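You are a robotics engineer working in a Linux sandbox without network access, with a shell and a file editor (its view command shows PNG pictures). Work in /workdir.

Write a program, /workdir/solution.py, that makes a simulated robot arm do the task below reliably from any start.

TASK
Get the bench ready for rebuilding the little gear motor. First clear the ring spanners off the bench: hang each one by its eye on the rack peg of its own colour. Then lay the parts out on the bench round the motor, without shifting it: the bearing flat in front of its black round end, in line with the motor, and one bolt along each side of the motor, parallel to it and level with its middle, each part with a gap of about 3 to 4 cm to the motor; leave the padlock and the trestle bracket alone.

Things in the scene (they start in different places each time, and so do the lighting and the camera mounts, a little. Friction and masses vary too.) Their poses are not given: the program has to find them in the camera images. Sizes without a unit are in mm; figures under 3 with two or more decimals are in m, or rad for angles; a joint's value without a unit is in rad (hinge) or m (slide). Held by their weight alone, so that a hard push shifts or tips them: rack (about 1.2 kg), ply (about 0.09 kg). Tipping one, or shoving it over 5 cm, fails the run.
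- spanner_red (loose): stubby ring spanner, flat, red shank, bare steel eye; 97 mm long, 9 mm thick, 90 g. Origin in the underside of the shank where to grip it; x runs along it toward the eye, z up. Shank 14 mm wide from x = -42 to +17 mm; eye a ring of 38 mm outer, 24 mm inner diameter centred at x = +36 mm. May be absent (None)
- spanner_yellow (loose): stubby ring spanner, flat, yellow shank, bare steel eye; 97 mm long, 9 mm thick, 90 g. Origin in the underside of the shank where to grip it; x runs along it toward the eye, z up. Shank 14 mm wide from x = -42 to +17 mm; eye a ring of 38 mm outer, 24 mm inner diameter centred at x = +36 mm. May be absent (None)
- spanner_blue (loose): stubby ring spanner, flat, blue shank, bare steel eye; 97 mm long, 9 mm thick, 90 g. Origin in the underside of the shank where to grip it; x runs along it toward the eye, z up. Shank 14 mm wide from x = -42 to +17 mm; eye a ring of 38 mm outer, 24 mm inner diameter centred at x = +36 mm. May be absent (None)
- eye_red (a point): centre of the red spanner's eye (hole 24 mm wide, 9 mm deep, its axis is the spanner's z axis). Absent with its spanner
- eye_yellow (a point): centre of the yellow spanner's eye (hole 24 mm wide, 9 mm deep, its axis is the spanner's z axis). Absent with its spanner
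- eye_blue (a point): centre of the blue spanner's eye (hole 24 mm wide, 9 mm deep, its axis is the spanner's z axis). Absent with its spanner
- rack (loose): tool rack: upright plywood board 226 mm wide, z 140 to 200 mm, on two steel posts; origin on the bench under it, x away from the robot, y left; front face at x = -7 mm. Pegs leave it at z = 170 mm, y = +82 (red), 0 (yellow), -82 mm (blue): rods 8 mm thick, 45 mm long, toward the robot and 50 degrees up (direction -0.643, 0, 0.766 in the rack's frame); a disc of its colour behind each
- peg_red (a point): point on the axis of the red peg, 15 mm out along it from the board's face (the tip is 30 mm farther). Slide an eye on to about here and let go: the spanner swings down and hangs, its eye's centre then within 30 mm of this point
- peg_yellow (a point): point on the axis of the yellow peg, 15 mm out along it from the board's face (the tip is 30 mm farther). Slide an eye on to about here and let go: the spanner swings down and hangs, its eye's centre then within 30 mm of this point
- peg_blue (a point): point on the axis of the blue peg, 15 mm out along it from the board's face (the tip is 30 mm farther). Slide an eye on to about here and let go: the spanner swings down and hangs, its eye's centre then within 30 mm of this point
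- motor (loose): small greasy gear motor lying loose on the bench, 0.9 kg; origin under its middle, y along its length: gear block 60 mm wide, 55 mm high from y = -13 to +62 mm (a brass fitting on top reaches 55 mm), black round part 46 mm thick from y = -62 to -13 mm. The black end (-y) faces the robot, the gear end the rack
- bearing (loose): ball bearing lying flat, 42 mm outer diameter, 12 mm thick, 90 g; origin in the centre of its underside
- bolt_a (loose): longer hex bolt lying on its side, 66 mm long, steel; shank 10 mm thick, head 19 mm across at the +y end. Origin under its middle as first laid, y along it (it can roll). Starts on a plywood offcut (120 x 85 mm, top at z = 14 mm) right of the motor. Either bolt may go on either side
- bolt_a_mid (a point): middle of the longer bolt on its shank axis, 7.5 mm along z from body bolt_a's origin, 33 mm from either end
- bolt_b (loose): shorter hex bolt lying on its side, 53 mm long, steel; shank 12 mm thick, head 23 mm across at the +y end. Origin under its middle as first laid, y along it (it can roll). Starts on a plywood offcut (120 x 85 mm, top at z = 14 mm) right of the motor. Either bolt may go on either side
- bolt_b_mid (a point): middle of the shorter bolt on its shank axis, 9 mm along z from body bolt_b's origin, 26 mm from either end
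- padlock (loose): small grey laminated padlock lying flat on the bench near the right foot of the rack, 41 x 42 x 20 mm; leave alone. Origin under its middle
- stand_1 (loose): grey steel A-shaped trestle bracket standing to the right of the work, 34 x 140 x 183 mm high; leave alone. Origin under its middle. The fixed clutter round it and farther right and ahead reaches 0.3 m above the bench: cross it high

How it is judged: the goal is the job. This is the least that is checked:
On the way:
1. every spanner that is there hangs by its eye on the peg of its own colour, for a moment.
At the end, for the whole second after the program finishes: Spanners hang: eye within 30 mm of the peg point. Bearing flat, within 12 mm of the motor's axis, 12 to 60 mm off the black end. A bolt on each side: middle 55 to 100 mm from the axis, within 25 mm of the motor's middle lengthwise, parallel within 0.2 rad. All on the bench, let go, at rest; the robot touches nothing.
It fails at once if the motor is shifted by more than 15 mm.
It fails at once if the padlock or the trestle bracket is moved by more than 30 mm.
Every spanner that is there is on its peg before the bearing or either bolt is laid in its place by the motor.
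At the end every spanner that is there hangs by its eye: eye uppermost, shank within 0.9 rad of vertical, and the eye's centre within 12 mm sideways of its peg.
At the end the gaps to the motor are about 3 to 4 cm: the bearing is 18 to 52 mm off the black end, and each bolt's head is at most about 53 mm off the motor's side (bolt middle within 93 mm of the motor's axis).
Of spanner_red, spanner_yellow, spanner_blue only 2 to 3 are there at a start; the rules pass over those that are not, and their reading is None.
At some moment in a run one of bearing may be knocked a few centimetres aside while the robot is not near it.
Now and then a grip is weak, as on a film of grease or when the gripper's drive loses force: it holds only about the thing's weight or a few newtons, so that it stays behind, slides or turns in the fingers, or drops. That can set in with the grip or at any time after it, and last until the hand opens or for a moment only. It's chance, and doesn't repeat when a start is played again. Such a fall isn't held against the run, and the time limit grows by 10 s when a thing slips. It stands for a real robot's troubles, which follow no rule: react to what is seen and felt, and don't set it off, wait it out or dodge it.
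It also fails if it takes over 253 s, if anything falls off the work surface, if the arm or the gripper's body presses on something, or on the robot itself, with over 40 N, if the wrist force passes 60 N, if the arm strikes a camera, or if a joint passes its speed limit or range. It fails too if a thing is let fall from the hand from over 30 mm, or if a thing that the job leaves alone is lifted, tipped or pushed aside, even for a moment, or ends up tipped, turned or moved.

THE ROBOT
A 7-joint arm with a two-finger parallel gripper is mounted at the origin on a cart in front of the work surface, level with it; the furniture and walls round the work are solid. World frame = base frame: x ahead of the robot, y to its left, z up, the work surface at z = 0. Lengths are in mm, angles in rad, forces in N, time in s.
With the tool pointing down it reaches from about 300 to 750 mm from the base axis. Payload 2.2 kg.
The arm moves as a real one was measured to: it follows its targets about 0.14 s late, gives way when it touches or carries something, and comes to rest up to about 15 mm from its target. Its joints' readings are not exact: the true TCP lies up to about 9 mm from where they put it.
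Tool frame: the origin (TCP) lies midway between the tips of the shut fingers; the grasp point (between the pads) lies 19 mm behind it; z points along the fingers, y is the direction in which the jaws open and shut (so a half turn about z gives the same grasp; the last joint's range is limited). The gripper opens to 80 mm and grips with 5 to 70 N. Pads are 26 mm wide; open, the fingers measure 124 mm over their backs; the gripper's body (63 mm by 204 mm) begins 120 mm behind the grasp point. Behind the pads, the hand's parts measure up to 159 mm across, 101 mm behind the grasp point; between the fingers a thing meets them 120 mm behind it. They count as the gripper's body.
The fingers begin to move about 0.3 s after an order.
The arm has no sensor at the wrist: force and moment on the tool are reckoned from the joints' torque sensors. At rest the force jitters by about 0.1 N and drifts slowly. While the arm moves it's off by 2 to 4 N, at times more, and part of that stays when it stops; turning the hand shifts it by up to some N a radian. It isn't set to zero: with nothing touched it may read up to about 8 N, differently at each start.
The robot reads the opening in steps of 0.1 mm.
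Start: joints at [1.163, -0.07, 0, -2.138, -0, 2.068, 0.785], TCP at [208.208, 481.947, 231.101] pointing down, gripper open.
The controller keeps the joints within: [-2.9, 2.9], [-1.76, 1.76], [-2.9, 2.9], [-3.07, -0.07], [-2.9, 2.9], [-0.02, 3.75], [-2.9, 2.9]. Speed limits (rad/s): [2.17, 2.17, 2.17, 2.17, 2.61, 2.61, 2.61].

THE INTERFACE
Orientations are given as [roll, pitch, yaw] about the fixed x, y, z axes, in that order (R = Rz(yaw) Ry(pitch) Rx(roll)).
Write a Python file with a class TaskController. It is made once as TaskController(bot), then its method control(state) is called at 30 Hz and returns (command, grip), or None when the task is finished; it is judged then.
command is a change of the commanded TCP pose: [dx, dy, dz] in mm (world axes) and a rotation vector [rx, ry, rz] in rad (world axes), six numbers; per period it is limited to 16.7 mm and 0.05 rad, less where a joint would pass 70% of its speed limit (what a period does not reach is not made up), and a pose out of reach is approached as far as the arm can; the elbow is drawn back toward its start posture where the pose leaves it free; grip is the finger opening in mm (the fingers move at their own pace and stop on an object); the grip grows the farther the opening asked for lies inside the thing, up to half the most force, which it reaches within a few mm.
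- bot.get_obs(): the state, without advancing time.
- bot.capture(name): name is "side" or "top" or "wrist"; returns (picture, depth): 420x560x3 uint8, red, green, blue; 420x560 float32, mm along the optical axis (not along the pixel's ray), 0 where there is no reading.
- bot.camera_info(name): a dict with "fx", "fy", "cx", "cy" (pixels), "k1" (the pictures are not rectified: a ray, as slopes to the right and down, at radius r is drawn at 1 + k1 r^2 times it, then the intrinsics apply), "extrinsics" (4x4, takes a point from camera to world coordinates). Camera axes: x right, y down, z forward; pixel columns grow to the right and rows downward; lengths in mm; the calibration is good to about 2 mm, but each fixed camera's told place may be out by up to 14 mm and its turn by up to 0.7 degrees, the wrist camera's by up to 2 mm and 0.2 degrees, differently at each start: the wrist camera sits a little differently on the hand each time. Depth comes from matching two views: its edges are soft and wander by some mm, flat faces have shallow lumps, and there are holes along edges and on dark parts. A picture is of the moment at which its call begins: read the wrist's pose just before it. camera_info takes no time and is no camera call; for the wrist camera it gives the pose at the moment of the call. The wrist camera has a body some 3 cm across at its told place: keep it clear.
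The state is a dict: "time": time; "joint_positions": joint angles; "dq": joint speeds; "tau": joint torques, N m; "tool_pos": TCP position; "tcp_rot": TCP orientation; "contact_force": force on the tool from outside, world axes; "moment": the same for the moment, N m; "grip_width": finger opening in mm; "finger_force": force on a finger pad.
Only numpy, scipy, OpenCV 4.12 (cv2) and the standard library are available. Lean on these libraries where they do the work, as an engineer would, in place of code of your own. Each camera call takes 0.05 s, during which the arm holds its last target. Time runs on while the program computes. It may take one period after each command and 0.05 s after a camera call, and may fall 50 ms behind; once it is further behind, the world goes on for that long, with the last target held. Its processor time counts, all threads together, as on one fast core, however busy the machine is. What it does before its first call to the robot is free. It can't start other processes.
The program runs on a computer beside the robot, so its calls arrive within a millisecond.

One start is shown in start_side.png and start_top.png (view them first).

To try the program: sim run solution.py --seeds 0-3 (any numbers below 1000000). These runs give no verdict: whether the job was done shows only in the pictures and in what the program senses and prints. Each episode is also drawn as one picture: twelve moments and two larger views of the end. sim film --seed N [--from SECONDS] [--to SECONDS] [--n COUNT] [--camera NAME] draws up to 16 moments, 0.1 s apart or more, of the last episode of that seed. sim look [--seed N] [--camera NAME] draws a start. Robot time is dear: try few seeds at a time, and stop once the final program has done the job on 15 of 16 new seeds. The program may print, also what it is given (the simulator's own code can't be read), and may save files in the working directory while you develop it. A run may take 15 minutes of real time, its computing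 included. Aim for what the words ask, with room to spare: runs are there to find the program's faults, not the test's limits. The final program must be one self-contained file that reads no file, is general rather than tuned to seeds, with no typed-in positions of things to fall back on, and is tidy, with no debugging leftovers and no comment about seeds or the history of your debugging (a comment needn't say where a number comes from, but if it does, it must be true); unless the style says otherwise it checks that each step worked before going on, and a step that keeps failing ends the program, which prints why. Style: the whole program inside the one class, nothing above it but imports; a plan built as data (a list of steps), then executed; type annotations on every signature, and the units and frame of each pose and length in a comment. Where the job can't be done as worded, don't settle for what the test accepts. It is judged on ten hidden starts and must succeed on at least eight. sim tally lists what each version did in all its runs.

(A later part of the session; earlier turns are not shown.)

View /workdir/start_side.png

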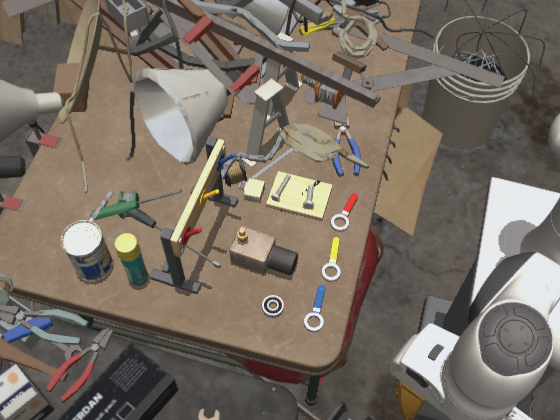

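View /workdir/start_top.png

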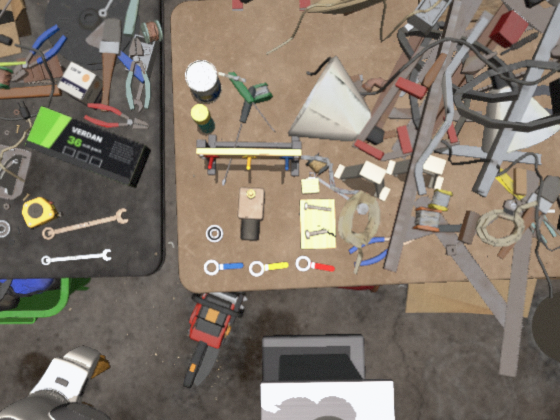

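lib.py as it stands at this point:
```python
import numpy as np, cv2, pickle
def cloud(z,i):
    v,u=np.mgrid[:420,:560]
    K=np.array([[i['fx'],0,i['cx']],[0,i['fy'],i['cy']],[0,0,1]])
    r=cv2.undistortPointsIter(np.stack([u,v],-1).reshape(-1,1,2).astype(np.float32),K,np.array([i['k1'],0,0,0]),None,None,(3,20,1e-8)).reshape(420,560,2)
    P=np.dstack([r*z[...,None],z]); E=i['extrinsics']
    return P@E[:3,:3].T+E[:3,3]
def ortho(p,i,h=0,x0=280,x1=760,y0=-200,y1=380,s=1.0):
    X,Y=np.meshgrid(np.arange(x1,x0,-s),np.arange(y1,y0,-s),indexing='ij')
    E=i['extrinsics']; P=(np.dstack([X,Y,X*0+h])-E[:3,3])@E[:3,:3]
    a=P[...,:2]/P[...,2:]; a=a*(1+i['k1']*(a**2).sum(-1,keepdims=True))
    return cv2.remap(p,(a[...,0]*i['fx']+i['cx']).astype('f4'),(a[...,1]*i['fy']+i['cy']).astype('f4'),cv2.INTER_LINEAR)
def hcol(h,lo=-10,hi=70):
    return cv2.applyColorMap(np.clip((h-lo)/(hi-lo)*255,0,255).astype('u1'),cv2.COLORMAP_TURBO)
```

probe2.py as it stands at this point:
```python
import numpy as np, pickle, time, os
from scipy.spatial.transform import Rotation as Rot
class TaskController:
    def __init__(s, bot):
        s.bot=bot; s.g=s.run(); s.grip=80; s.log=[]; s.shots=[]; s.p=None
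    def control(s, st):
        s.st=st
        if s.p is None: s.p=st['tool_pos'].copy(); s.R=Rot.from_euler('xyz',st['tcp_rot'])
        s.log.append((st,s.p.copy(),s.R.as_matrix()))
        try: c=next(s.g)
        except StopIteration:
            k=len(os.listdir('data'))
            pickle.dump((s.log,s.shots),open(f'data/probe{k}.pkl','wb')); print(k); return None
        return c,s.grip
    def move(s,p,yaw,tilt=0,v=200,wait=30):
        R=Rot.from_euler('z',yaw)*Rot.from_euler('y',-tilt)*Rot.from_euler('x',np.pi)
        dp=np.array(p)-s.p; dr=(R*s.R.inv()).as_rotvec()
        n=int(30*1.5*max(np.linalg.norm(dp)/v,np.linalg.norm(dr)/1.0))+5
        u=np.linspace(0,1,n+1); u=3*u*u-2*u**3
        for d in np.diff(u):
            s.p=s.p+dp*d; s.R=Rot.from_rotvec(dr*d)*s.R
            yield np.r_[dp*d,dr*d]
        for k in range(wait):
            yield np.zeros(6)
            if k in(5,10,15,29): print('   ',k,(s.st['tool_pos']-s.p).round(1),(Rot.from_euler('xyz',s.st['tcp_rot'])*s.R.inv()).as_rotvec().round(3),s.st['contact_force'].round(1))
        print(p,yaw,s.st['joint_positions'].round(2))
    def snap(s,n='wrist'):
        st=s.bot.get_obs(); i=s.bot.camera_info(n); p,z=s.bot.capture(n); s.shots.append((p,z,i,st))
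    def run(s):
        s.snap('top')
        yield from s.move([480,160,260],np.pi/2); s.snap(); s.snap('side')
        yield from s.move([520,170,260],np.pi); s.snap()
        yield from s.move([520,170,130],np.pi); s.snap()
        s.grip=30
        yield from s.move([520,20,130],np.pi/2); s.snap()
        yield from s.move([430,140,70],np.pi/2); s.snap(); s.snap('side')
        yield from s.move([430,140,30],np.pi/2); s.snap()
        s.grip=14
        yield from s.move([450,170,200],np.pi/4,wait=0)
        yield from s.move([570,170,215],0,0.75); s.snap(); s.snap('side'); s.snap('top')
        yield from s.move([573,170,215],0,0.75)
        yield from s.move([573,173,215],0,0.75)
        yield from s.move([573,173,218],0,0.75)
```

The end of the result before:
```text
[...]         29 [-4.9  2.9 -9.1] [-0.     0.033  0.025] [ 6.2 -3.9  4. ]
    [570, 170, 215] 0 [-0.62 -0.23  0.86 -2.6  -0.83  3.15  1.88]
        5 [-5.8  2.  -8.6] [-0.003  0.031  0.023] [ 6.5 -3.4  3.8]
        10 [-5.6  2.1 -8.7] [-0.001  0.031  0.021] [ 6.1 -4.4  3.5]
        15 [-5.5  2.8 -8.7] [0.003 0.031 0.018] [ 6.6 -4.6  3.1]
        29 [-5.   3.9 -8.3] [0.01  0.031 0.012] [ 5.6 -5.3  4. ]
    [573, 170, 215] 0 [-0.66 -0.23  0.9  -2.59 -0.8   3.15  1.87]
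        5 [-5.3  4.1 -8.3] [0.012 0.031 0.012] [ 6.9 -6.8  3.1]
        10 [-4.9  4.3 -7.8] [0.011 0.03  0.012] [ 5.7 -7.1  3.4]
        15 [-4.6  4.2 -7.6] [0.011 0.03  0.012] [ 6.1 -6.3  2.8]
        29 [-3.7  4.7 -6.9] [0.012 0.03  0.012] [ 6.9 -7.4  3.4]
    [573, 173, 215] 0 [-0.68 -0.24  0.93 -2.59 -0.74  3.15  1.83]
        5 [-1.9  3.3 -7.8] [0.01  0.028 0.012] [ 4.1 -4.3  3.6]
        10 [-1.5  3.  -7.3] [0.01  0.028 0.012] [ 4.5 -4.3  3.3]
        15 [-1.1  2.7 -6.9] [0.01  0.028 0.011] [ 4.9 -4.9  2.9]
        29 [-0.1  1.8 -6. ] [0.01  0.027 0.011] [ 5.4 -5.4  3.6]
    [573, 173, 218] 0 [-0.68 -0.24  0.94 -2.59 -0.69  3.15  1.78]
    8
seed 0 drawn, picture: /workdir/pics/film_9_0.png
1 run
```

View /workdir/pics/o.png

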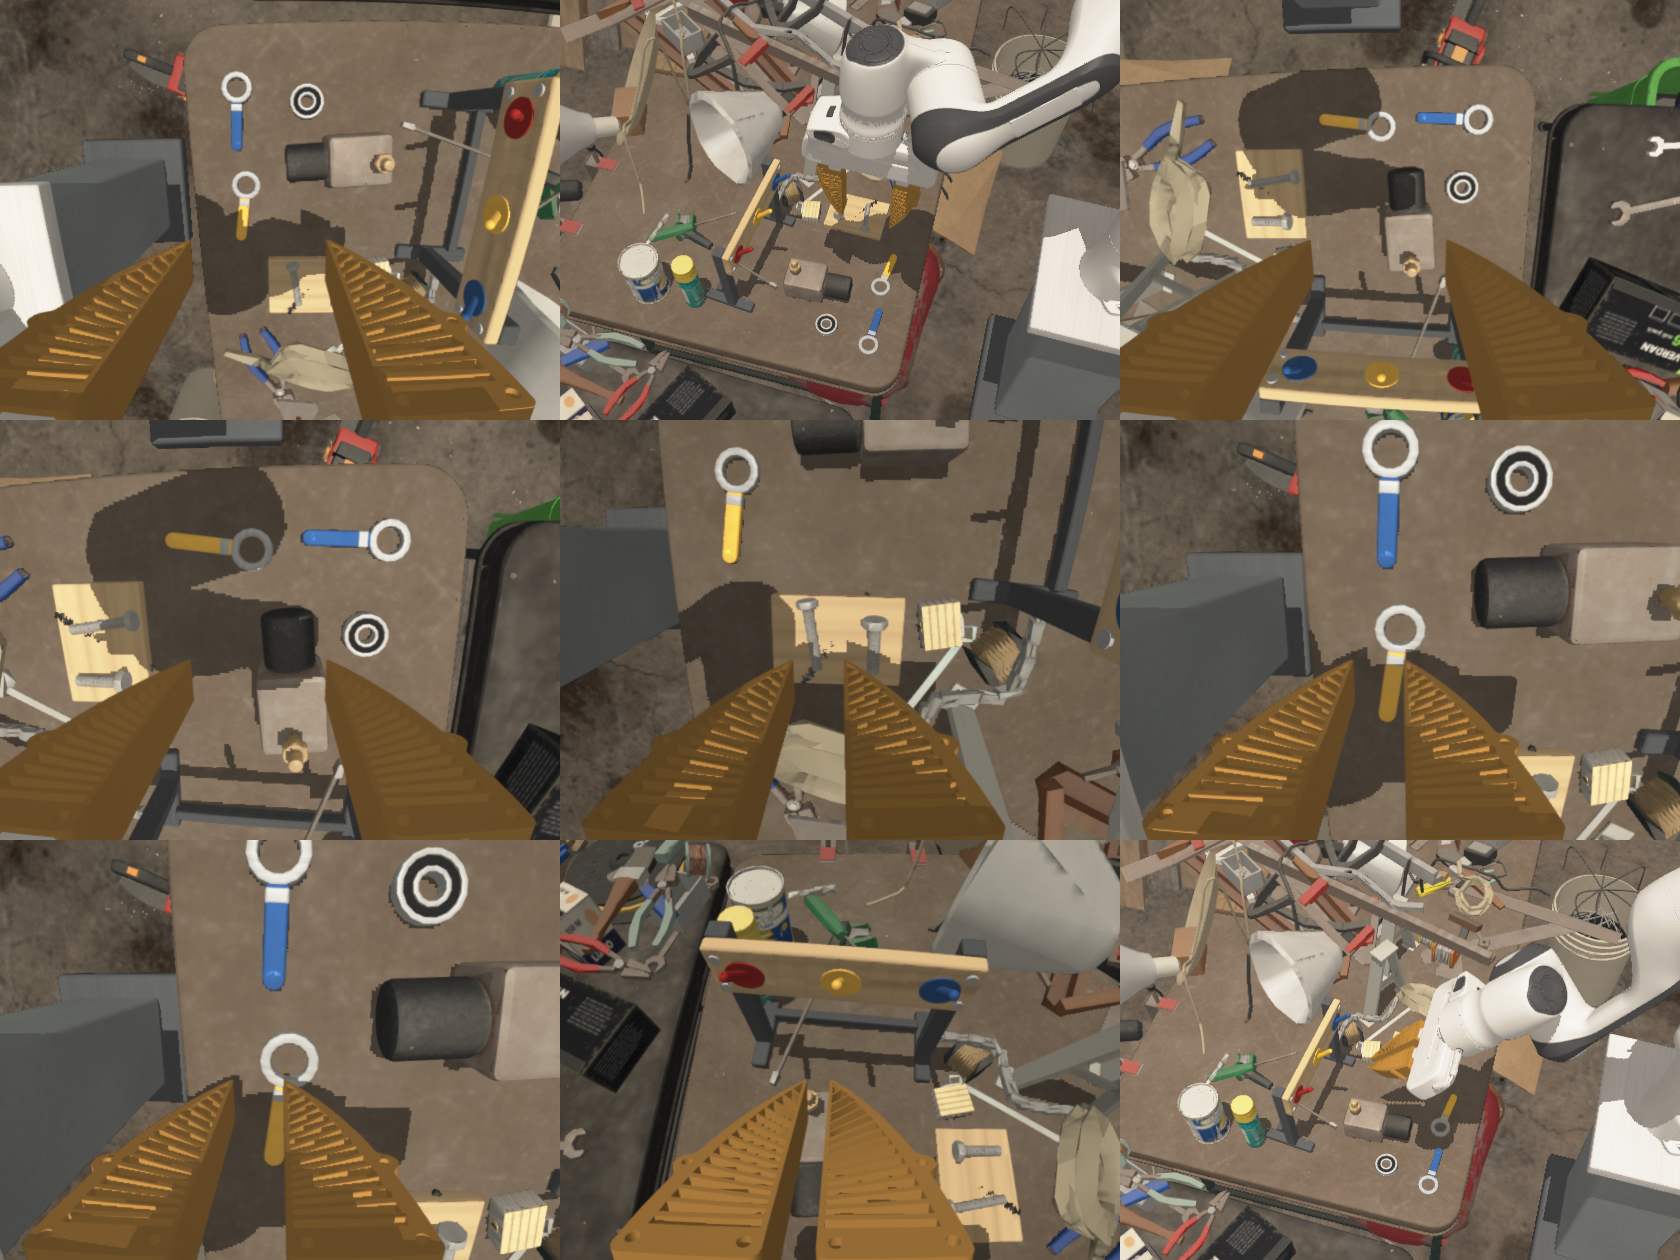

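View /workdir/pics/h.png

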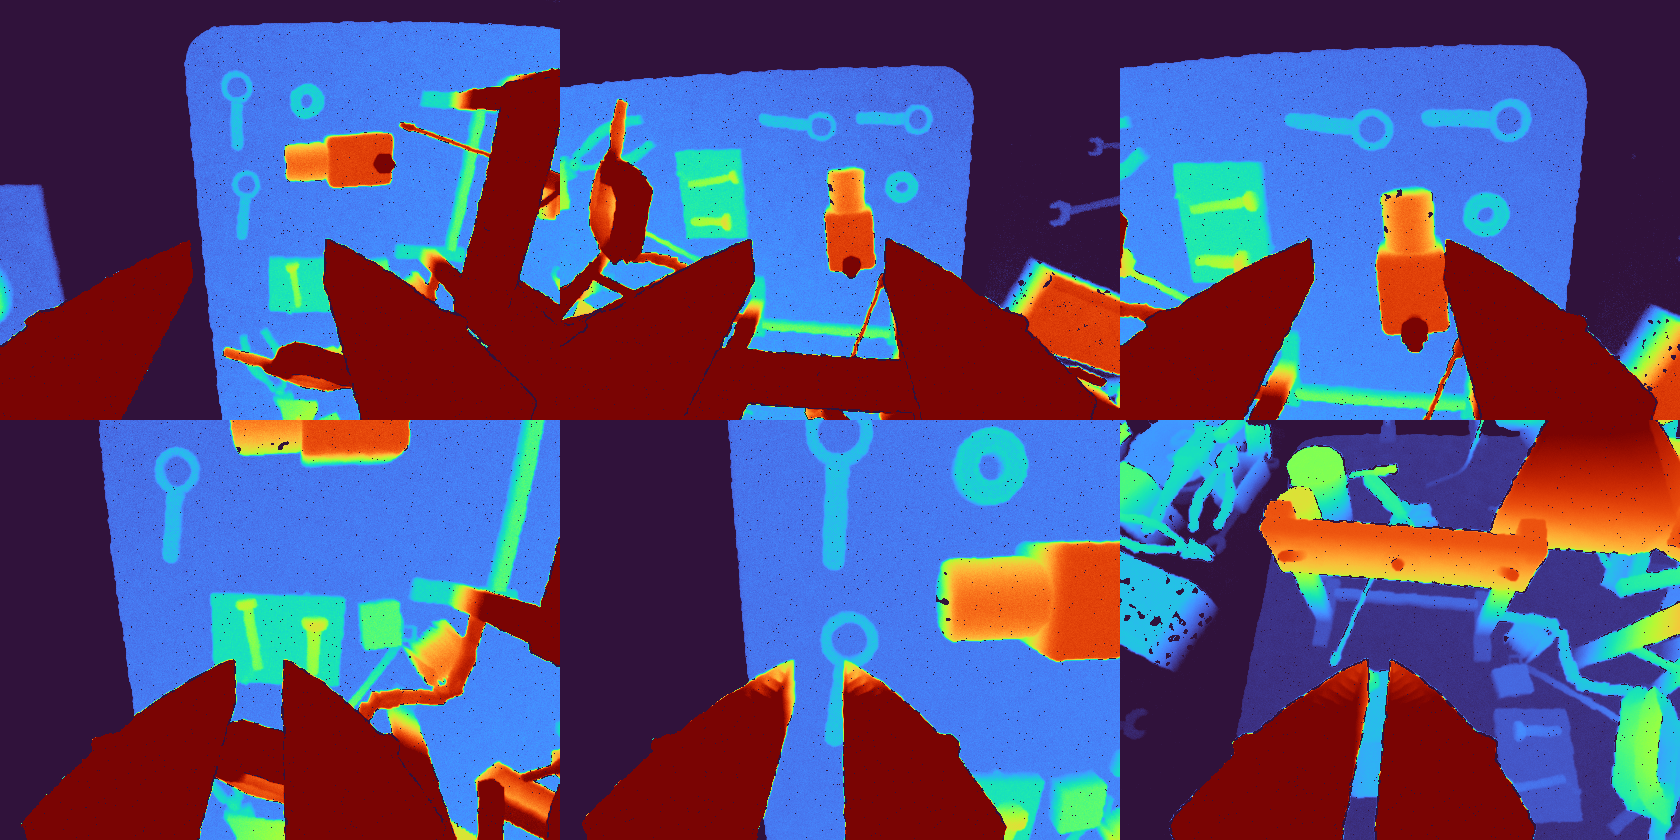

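```bash
cd /workdir; cat > a1.py <<'E'
from lib import *
from scipy.spatial.transform import Rotation as Rot
np.set_printoptions(suppress=True,precision=3)
log,sh=pickle.load(open('data/probe8.pkl','rb'))
ims=[]
for k in (1,3,4,5,6,8,9):
    p,z,i,st=sh[k]; P=cloud(z,i); R=Rot.from_euler('xyz',st['tcp_rot']).as_matrix()
    T=(P-st['tool_pos'])@R
    E=i['extrinsics']; print(k,st['tool_pos'],st['grip_width'],(E[:3,3]-st['tool_pos'])@R)
    if k==1: print(R.T@E[:3,:3])
    m=(z>0)&(abs(P[...,2])<12)&(P[...,0]>390)&(P[...,0]<700)&(abs(P[...,1]-150)<200)
    Q=P[m]; A=np.c_[Q[:,:2]-[520,150],np.ones(len(Q))]; w=np.ones(len(Q),bool)
    for t in (6,3,2,2):
        c=np.linalg.lstsq(A[w],Q[w,2],rcond=None)[0]; r=Q[:,2]-A@c; w=abs(r)<t
    print('  plane',c,r[w].std())
    if k in(1,5,9):
        m=(z>0)&(T[...,2]<10)&(abs(T[...,0])<40)&(abs(T[...,1])<100)
        Q=T[m]; im=np.zeros((600,1100,3),'u1')
        for a in range(0,1100,40): im[:,a]=60
        for a in range(0,600,40): im[a]=60
        for q,c in zip(Q,p[m]):
            v=int(520+q[2]*4)
            if 0<=v<600: im[v,int(400+q[1]*4)]=255; im[v,int(920+q[0]*4)]=255
        ims.append(im)
cv2.imwrite('pics/h.png',np.vstack(ims[1:]))
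H=np.full((600,700),-50.)
for k in (1,3,4,5,9):
    p,z,i,st=sh[k]; P=cloud(z,i); R=Rot.from_euler('xyz',st['tcp_rot']).as_matrix()
    T=(P-st['tool_pos'])@R
    g=cv2.dilate(z,np.ones((3,3)))-cv2.erode(z,np.ones((3,3)))
    m=(z>0)&~((T[...,2]<30)&(abs(T[...,0])<40)&(abs(T[...,1])<100))&(g<15)
    Q=P[m]; a=(900-Q[:,0]).astype(int); b=(400-Q[:,1]).astype(int); ok=(a>=0)&(a<600)&(b>=0)&(b<700)
    np.maximum.at(H,(a[ok],b[ok]),Q[ok,2])
o=cv2.resize(hcol(cv2.dilate(H,np.ones((2,2))),-10,250),None,fx=2,fy=2,interpolation=0)
for x in range(300,900,50): cv2.putText(o,str(x),(0,2*(900-x)),0,.5,(255,255,255)); o[2*(900-x)-1,::4]=255
for y in range(-250,400,50): cv2.putText(o,str(y),(2*(400-y),1190),0,.5,(255,255,255)); o[::4,2*(400-y)]=255
cv2.imwrite('pics/o.png',o)
E
python3 a1.py
```

View /workdir/pics/o.png

View /workdir/pics/h.png

```text
1 [477.425 157.94  257.075] 79.992 [  81.062   14.828 -184.409]
[[-0.    -0.962 -0.271]
 [ 1.    -0.    -0.   ]
 [ 0.    -0.271  0.962]]
  plane [ 0.007 -0.004  2.436] 0.8165195362303976
3 [517.577 167.221 256.86 ] 79.992 [  81.06    14.829 -184.418]
  plane [ 0.011 -0.007  2.498] 0.8074613662852743
4 [520.215 168.191 128.246] 79.992 [  81.061   14.83  -184.411]
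  plane [ 0.01  -0.006  2.416] 0.7222888762467541
5 [525.16   17.932 123.841] 29.997 [  81.062   14.829 -184.411]
  plane [ 0.005 -0.006  1.371] 0.729921194743977
6 [435.348 138.268  63.369] 29.997 [  81.058   14.828 -184.41 ]
  plane [ 0.006 -0.003  2.264] 0.6840341516204916
8 [428.517 136.736  28.913] 29.997 [  81.062   14.823 -184.407]
  plane [ 0.006 -0.002  2.235] 0.6607131005924984
9 [565.132 172.851 205.92 ] 14.039000000000001 [  81.061   14.832 -184.414]
  plane [ 0.005 -0.001  0.93 ] 0.7971962342003731
```

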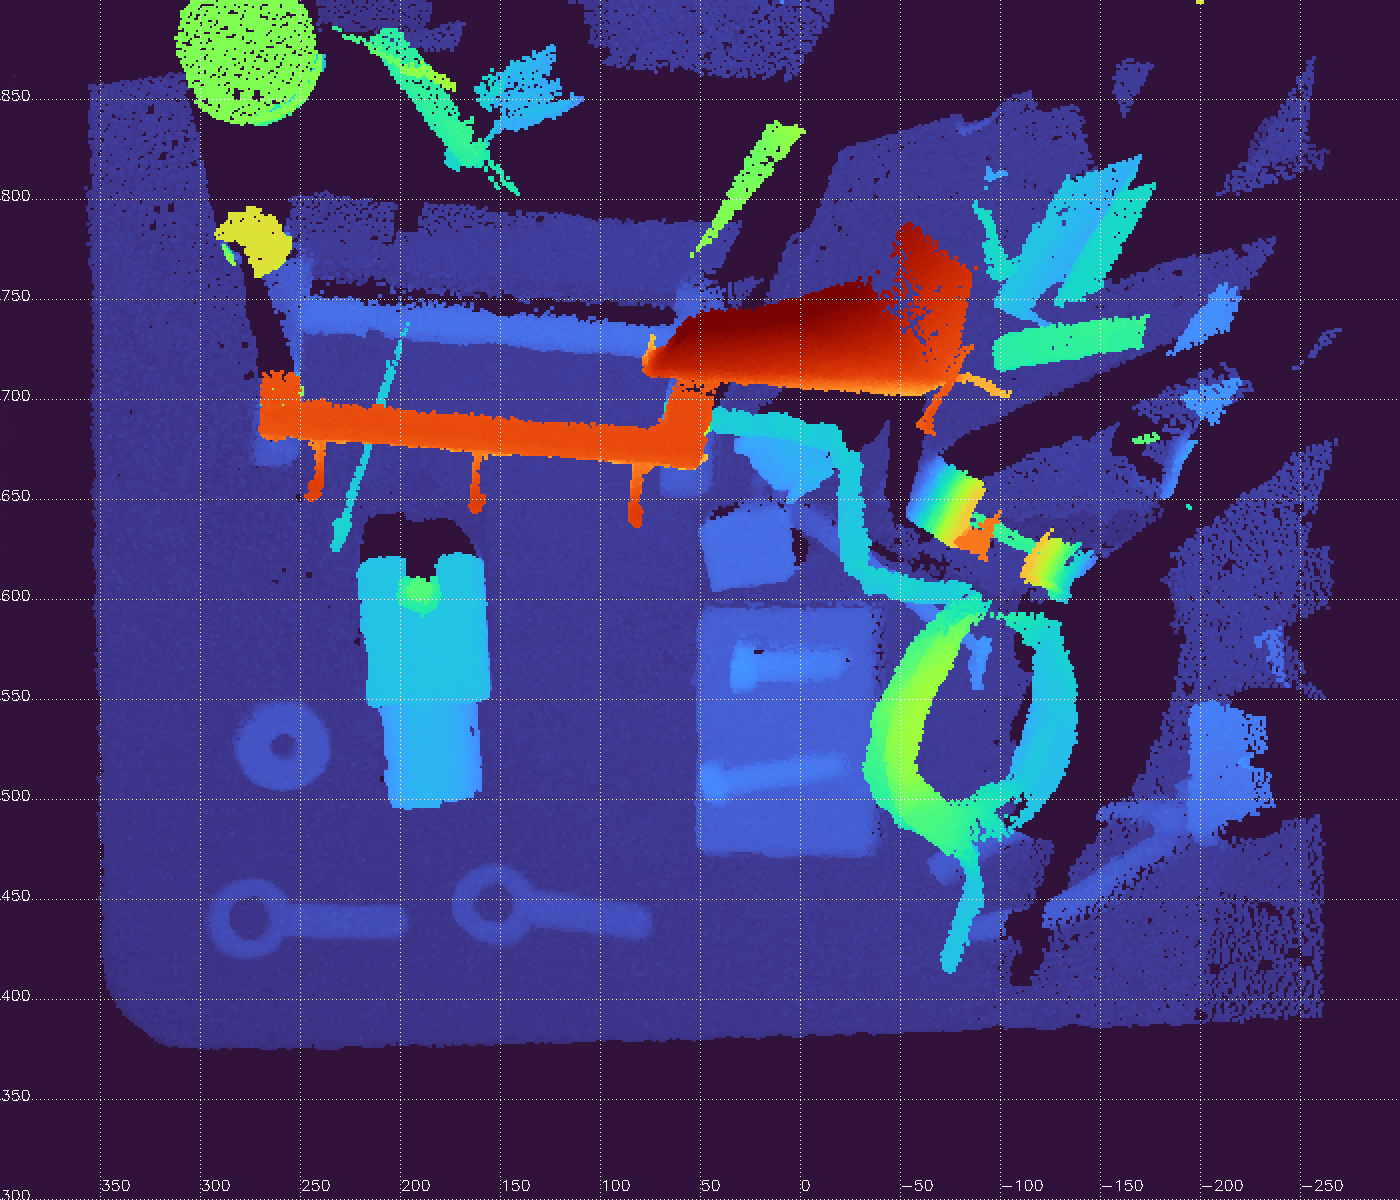

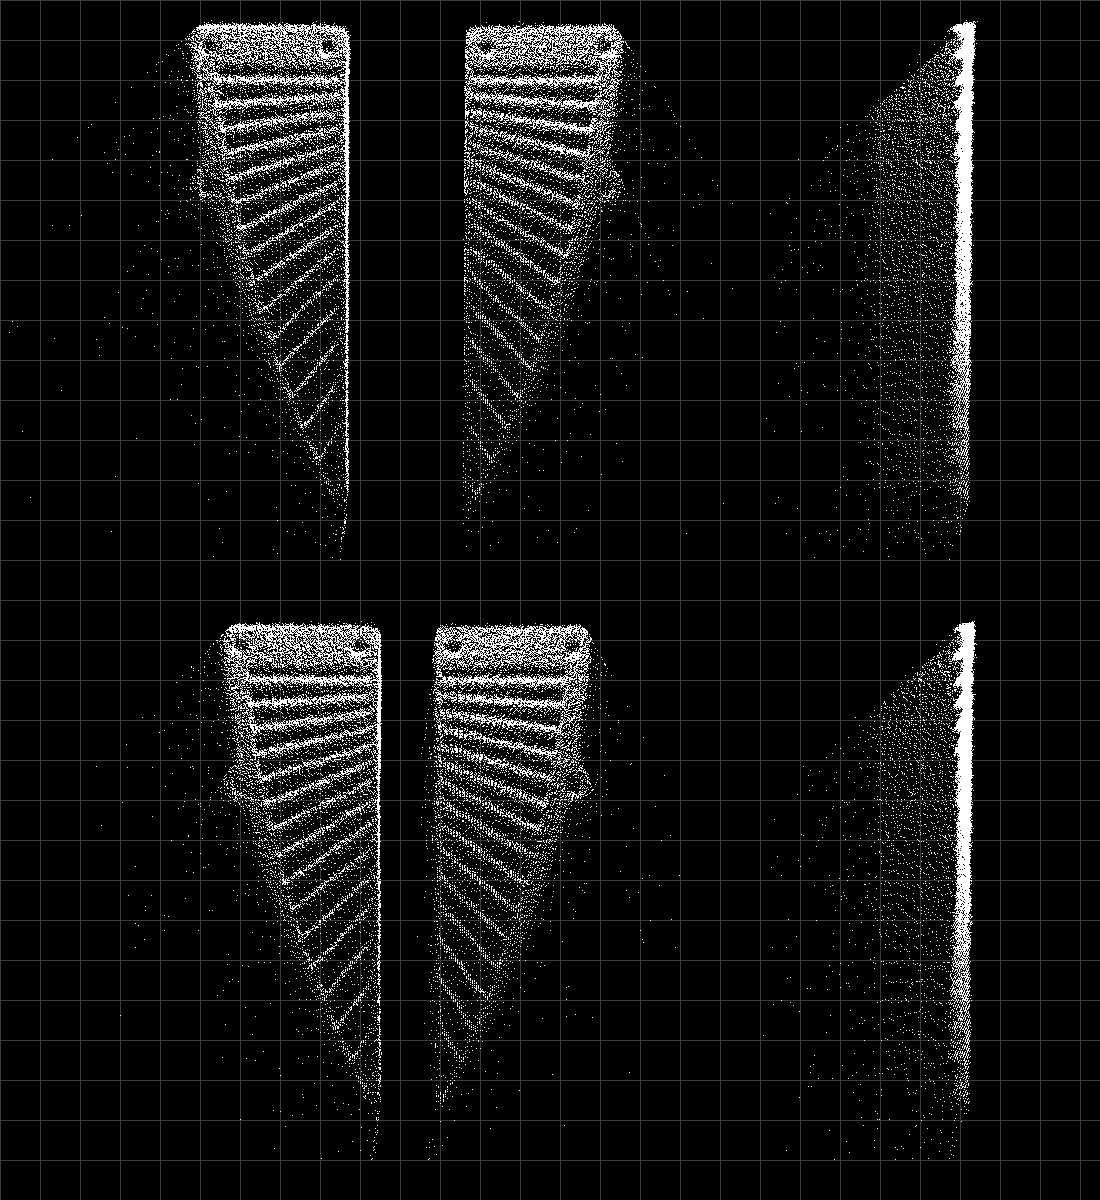

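```bash
cd /workdir; python3 - <<'E'
import re
s=open('probe2.py').read()
s=s[:s.index('    def run(s):')]+'''    def run(s):
        s.grip=0
        yield from s.move([530,200,250],np.pi/2,v=300,wait=4); s.snap()
        yield from s.move([520,20,220],np.pi/2,v=300,wait=4); s.snap()
'''
open('probe3.py','w').write(s)
s+='''        s.grip=30
        yield from s.move([450,80,200],np.pi/2,wait=0)
        yield from s.move([500,100,25],np.pi/2,wait=10); s.snap()
        f0=s.st['contact_force'].copy()
        for k in range(80):
            s.p=s.p+[0,0,-.6]; yield np.array([0,0,-.6,0,0,0])
            f=s.st['contact_force']-f0; print(round(s.p[2],1),s.st['tool_pos'].round(1),f.round(1))
            if f[2]>14: break
        for k in range(25):
            d=.6*(k>5); s.p=s.p+[0,0,d]; yield np.array([0,0,d,0,0,0])
            f=s.st['contact_force']-f0; print(round(s.p[2],1),s.st['tool_pos'].round(1),f.round(1))
'''
open('probe4.py','w').write(s)
E
sim run probe4.py --seeds 0; sim run probe3.py --seeds 1-8 | grep -v '\[' | tr '\n' ' '; python3 - <<'E'
import pickle,numpy as np
log,sh=pickle.load(open('/workdir/data/probe8.pkl','rb'))
P=np.array([l[0]['tool_pos'] for l in log]);C=np.array([l[1] for l in log]);w=[l[0]['grip_width'] for l in log]
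np.set_printoptions(suppress=True,precision=1,linewidth=200)
for d in range(2,8): print(d,np.diff(P[d:]-C[:-d],axis=0).std(0)*10)
print((P[4:]-C[:-4])[:110:4].T)
w=np.array(w);k=np.argmax(w<79);print(w[k-2:k+30])
E
```

```text
seed 0: ran (11.12 s)
  peaks (forces smoothed over 0.04 s; joint_speed as a share of its limit): {'wrist_N': 15.12, 'joint_speed': 0.31}
  printed:
    [530, 200, 250] 1.5707963267948966 [ 0.69  0.02 -0.33 -1.99 -0.01  2.02 -0.41]
    [520, 20, 220] 1.5707963267948966 [ 0.39 -0.04 -0.35 -2.14 -0.01  2.08 -0.72]
    [450, 80, 200] 1.5707963267948966 [ 0.37 -0.18 -0.19 -2.35 -0.02  2.14 -0.61]
        5 [-6.5 -2.6 -1.4] [-0.016  0.005  0.004] [-2.3  2.2 -2.8]
    [500, 100, 25] 1.5707963267948966 [ 0.3   0.22 -0.09 -2.38  0.01  2.59 -0.6 ]
    24.4 [495.   97.8  24.3] [-0.1 -0.3 -0.1]
    23.8 [495.1  97.9  24.4] [-0.  -0.  -0.1]
    23.2 [495.1  97.9  24.4] [-0.3  0.  -0.1]
    22.6 [495.   97.9  24.4] [-0.1 -0.  -0.1]
    22.0 [495.   98.   24.3] [-0.2  0.3 -0.2]
    21.4 [495.   98.   24.3] [-0.1  0.5 -0.3]
    20.8 [495.   98.   24.2] [-0.3  0.5 -0.2]
    20.2 [495.   98.1  24.1] [-0.9  0.2 -0.2]
    19.6 [495.   98.1  23.8] [-1.1  0.3 -0.6]
    19.0 [495.   98.2  23.5] [-0.5  0.7 -1.1]
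    18.4 [495.   98.2  23.1] [-0.2  1.2 -0.5]
    17.8 [495.1  98.2  22.6] [-0.7  1.   0.5]
    17.2 [495.1  98.3  22.1] [-0.9  0.2  0.5]
    16.6 [495.1  98.3  21.5] [-1.2  0.5 -0.3]
    16.0 [495.   98.3  20.8] [-0.6 -0.2 -1.1]
    15.4 [495.   98.3  20.1] [-0.8 -0.6 -0.7]
    14.8 [495.   98.3  19.4] [-0.6  0.1 -0.4]
    14.2 [495.   98.3  18.8] [-0.6  0.9  0. ]
    13.6 [494.9  98.3  18.1] [-0.8  0.1  0.8]
    13.0 [494.9  98.3  17.4] [0.4 0.8 0.2]
    12.4 [494.9  98.3  16.7] [ 0.5  1.4 -0.4]
    11.8 [494.9  98.3  16. ] [ 1.1  0.1 -1.7]
    11.2 [494.8  98.3  15.4] [ 1.5  0.2 -0.7]
    10.6 [494.8  98.3  14.8] [ 0.9 -1.1 -0.9]
    10.0 [494.8  98.3  14.2] [ 0.6 -1.2 -0.8]
    9.4 [494.8  98.3  13.5] [ 1.  -1.  -0.6]
    8.8 [494.8  98.3  13. ] [ 0.4 -1.4 -0.8]
    8.2 [494.8  98.3  12.4] [ 1.3 -2.1 -1.7]
    7.6 [494.8  98.3  11.8] [ 1.8 -1.3 -1. ]
    7.0 [494.8  98.3  11.2] [ 1.9 -0.  -0.4]
    6.4 [494.7  98.3  10.6] [ 1.7  0.6 -0.4]
    5.8 [494.7  98.4  10.1] [ 1.9  0.4 -0.8]
    5.2 [494.7  98.4   9.5] [ 2.1  0.6 -0.7]
    4.6 [494.7  98.4   8.9] [ 2.   0.4 -0.6]
    4.0 [494.7  98.4   8.3] [ 1.5  0.8 -0.5]
    3.4 [494.7  98.4   7.7] [ 1.7  0.7 -1.2]
    2.8 [494.6  98.4   7.1] [ 1.8  0.7 -1.2]
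    2.2 [494.6  98.4   6.5] [ 1.7  1.7 -1.2]
    1.6 [494.6  98.4   5.9] [ 1.5 -0.2 -0.6]
    1.0 [494.6  98.4   5.4] [1.7 0.2 0. ]
    0.4 [494.6  98.4   4.8] [1.1 0.2 0.3]
    -0.2 [494.5  98.4   4.2] [ 1.9  0.7 -0.4]
    -0.8 [494.5  98.4   3.6] [ 0.7 -0.1 -0.4]
    -1.4 [494.5  98.4   3. ] [ 0.7 -0.6  0.2]
    -2.0 [494.5  98.4   2.4] [ 0.7 -0.2  1.1]
    -2.6 [494.6  98.5   1.9] [0.2 0.2 4.9]
    -3.2 [494.6  98.5   1.9] [-0.8  0.   5.8]
    -3.8 [494.7  98.5   1.9] [-0.7  0.1  5.5]
    -4.4 [494.7  98.5   1.9] [-0.8  0.1  5.6]
    -5.0 [494.7  98.5   1.9] [-0.8 -0.1  5.6]
    -5.6 [494.7  98.5   1.9] [-1.  -0.1  5.8]
    -6.2 [494.7  98.5   1.9] [-1.2 -0.3  6. ]
    -6.8 [494.7  98.5   1.9] [-1.2 -0.2  6. ]
    -7.4 [494.7  98.5   1.9] [-1.2 -0.3  6.2]
    -8.0 [494.7  98.5   1.9] [-1.2 -0.5  6.4]
    -8.6 [494.7  98.5   1.9] [-1.4 -0.4  6.6]
    -9.2 [494.6  98.5   1.9] [-1.5 -0.4  6.9]
    -9.8 [494.7  98.5   1.8] [-1.5 -0.4  7.5]
    -10.4 [494.7  98.5   1.8] [-1.4 -0.7  7.8]
    -11.0 [494.7  98.5   1.8] [-1.6 -0.7  8.2]
    -11.6 [494.7  98.5   1.7] [-1.8 -0.4  8.6]
    -12.2 [494.7  98.5   1.7] [-1.9 -0.5  8.9]
    -12.8 [494.7  98.5   1.7] [-2.2 -0.9  9.3]
    -13.4 [494.7  98.5   1.6] [-2.4 -0.8  9.8]
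    -14.0 [494.7  98.5   1.6] [-2.7 -0.9 10.1]
    -14.6 [494.7  98.5   1.6] [-2.7 -1.  10.6]
    -15.2 [494.7  98.5   1.6] [-2.8 -0.8 10.8]
    -15.8 [494.7  98.5   1.6] [-2.9 -1.  11.4]
    -16.4 [494.7  98.5   1.5] [-3.2 -0.8 11.7]
    -17.0 [494.7  98.5   1.5] [-3.2 -0.8 12.2]
    -17.6 [494.7  98.5   1.5] [-3.4 -0.8 12.5]
    -18.2 [494.8  98.5   1.5] [-3.6 -1.  13.1]
    -18.8 [494.8  98.5   1.4] [-4.1 -1.2 13.5]
    -19.4 [494.8  98.5   1.4] [-4.1 -1.4 14. ]
    -19.4 [494.8  98.5   1.4] [-4.6 -1.5 14.3]
    -19.4 [494.8  98.5   1.4] [-4.7 -1.7 14.3]
    -19.4 [494.8  98.5   1.4] [-4.8 -1.8 14.5]
    -19.4 [494.8  98.5   1.4] [-4.7 -1.8 14.4]
    -19.4 [494.8  98.5   1.4] [-4.7 -1.7 14.5]
    -19.4 [494.8  98.5   1.4] [-4.7 -1.7 14.7]
    -18.8 [494.8  98.5   1.4] [-4.7 -1.8 14.7]
    -18.2 [494.8  98.5   1.4] [-4.8 -1.8 14.8]
    -17.6 [494.8  98.5   1.4] [-4.7 -1.8 15. ]
    -17.0 [494.8  98.5   1.4] [-4.7 -1.7 15. ]
    -16.4 [494.8  98.5   1.4] [-4.5 -1.7 14.9]
    -15.8 [494.8  98.5   1.4] [-4.5 -1.6 14.8]
    -15.2 [494.8  98.5   1.4] [-4.6 -1.8 14.8]
    -14.6 [494.8  98.5   1.4] [-4.7 -1.8 14.8]
    -14.0 [494.8  98.5   1.4] [-4.5 -1.9 14.8]
    -13.4 [494.8  98.5   1.3] [-4.5 -1.9 14.7]
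    -12.8 [494.8  98.5   1.4] [-4.6 -1.9 14.8]
    -12.2 [494.8  98.5   1.3] [-4.7 -1.9 14.9]
    -11.6 [494.8  98.5   1.3] [-4.6 -2.  14.8]
    -11.0 [494.8  98.5   1.3] [-4.8 -2.2 14.9]
    -10.4 [494.8  98.5   1.4] [-4.9 -2.3 14.8]
    -9.8 [494.8  98.5   1.4] [-4.9 -2.4 14.7]
    -9.2 [494.8  98.5   1.4] [-5.  -2.5 14.6]
    -8.6 [494.8  98.5   1.4] [-5.1 -2.6 14.6]
    -8.0 [494.8  98.6   1.4] [-5.  -2.5 14.7]
    9
seed 0 drawn, picture: /workdir/pics/film_10_0.png
1 run
seed 1: ran (5.03 s)   peaks (forces smoothed over 0.04 s; joint_speed as a share of its limit): {'wrist_N': 1.24, 'joint_speed': 0.31}   printed:     11 seed 2: ran (5.03 s)   peaks (forces smoothed over 0.04 s; joint_speed as a share of its limit): {'wrist_N': 1.23, 'joint_speed': 0.31}   printed:     12 seed 3: ran (5.03 s)   peaks (forces smoothed over 0.04 s; joint_speed as a share of its limit): {'wrist_N': 1.24, 'joint_speed': 0.31}   printed:     10 seed 4: ran (5.03 s)   peaks (forces smoothed over 0.04 s; joint_speed as a share of its limit): {'wrist_N': 1.24, 'joint_speed': 0.31}   printed:     13 seed 5: ran (5.03 s)   peaks (forces smoothed over 0.04 s; joint_speed as a share of its limit): {'wrist_N': 1.23, 'joint_speed': 0.31}   printed:     14 seed 6: ran (5.03 s)   peaks (forces smoothed over 0.04 s; joint_speed as a share of its limit): {'wrist_N': 1.23, 'joint_speed': 0.31}   printed:     15 seed 7: ran (5.03 s)   peaks (forces smoothed over 0.04 s; joint_speed as a share of its limit): {'wrist_N': 1.24, 'joint_speed': 0.31}   printed:     16 seed 8: ran (5.03 s)   peaks (forces smoothed over 0.04 s; joint_speed as a share of its limit): {'wrist_N': 1.24, 'joint_speed': 0.31}   printed:     17 seed 1 drawn, picture: /workdir/pics/film_18_1.png seed 2 drawn, picture: /workdir/pics/film_18_2.png seed 3 drawn, picture: /workdir/pics/film_18_3.png seed 4 drawn, picture: /workdir/pics/film_18_4.png seed 5 drawn, picture: /workdir/pics/film_18_5.png seed 6 drawn, picture: /workdir/pics/film_18_6.png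 seed 7 drawn, picture: /workdir/pics/film_18_7.png seed 8 drawn, picture: /workdir/pics/film_18_8.png 8 run 2 [2.4 2.7 5.2]
3 [2.2 2.2 4.2]
4 [2.2 1.8 3.4]
5 [2.4 1.7 2.9]
6 [2.8 2.  2.9]
7 [3.2 2.5 3.5]
[[ 0.1 -0.1 -0.5 -0.3  0.9  2.1  2.8  3.1  3.6  4.   4.4  4.7  5.   5.1  4.9  3.8  1.7 -0.3 -2.2 -4.2 -5.7 -6.1 -5.7 -4.8 -3.8 -3.1 -3.  -3.1]
 [-0.   1.   3.6  6.5  8.9 10.2 11.  11.1 10.7 10.1  9.6  9.1  8.5  8.   7.4  6.5  5.3  4.6  4.2  3.7  3.1  2.6  2.   1.  -0.1 -0.7 -0.5 -0.4]
 [ 0.  -0.1 -0.9 -3.  -5.4 -6.5 -6.2 -5.6 -5.1 -4.9 -4.8 -4.8 -4.7 -4.7 -5.1 -6.4 -8.2 -8.3 -6.7 -4.2 -2.4 -1.8 -2.3 -2.9 -3.3 -3.3 -3.2 -3.1]]
[80.  80.  78.9 76.7 73.8 70.8 67.6 64.2 61.  57.7 54.3 51.  47.7 44.3 41.  37.7 34.3 32.1 31.1 30.5 30.3 30.1 30.1 30.  30.  30.  30.  30.  30.  30.  30.  30. ]
```

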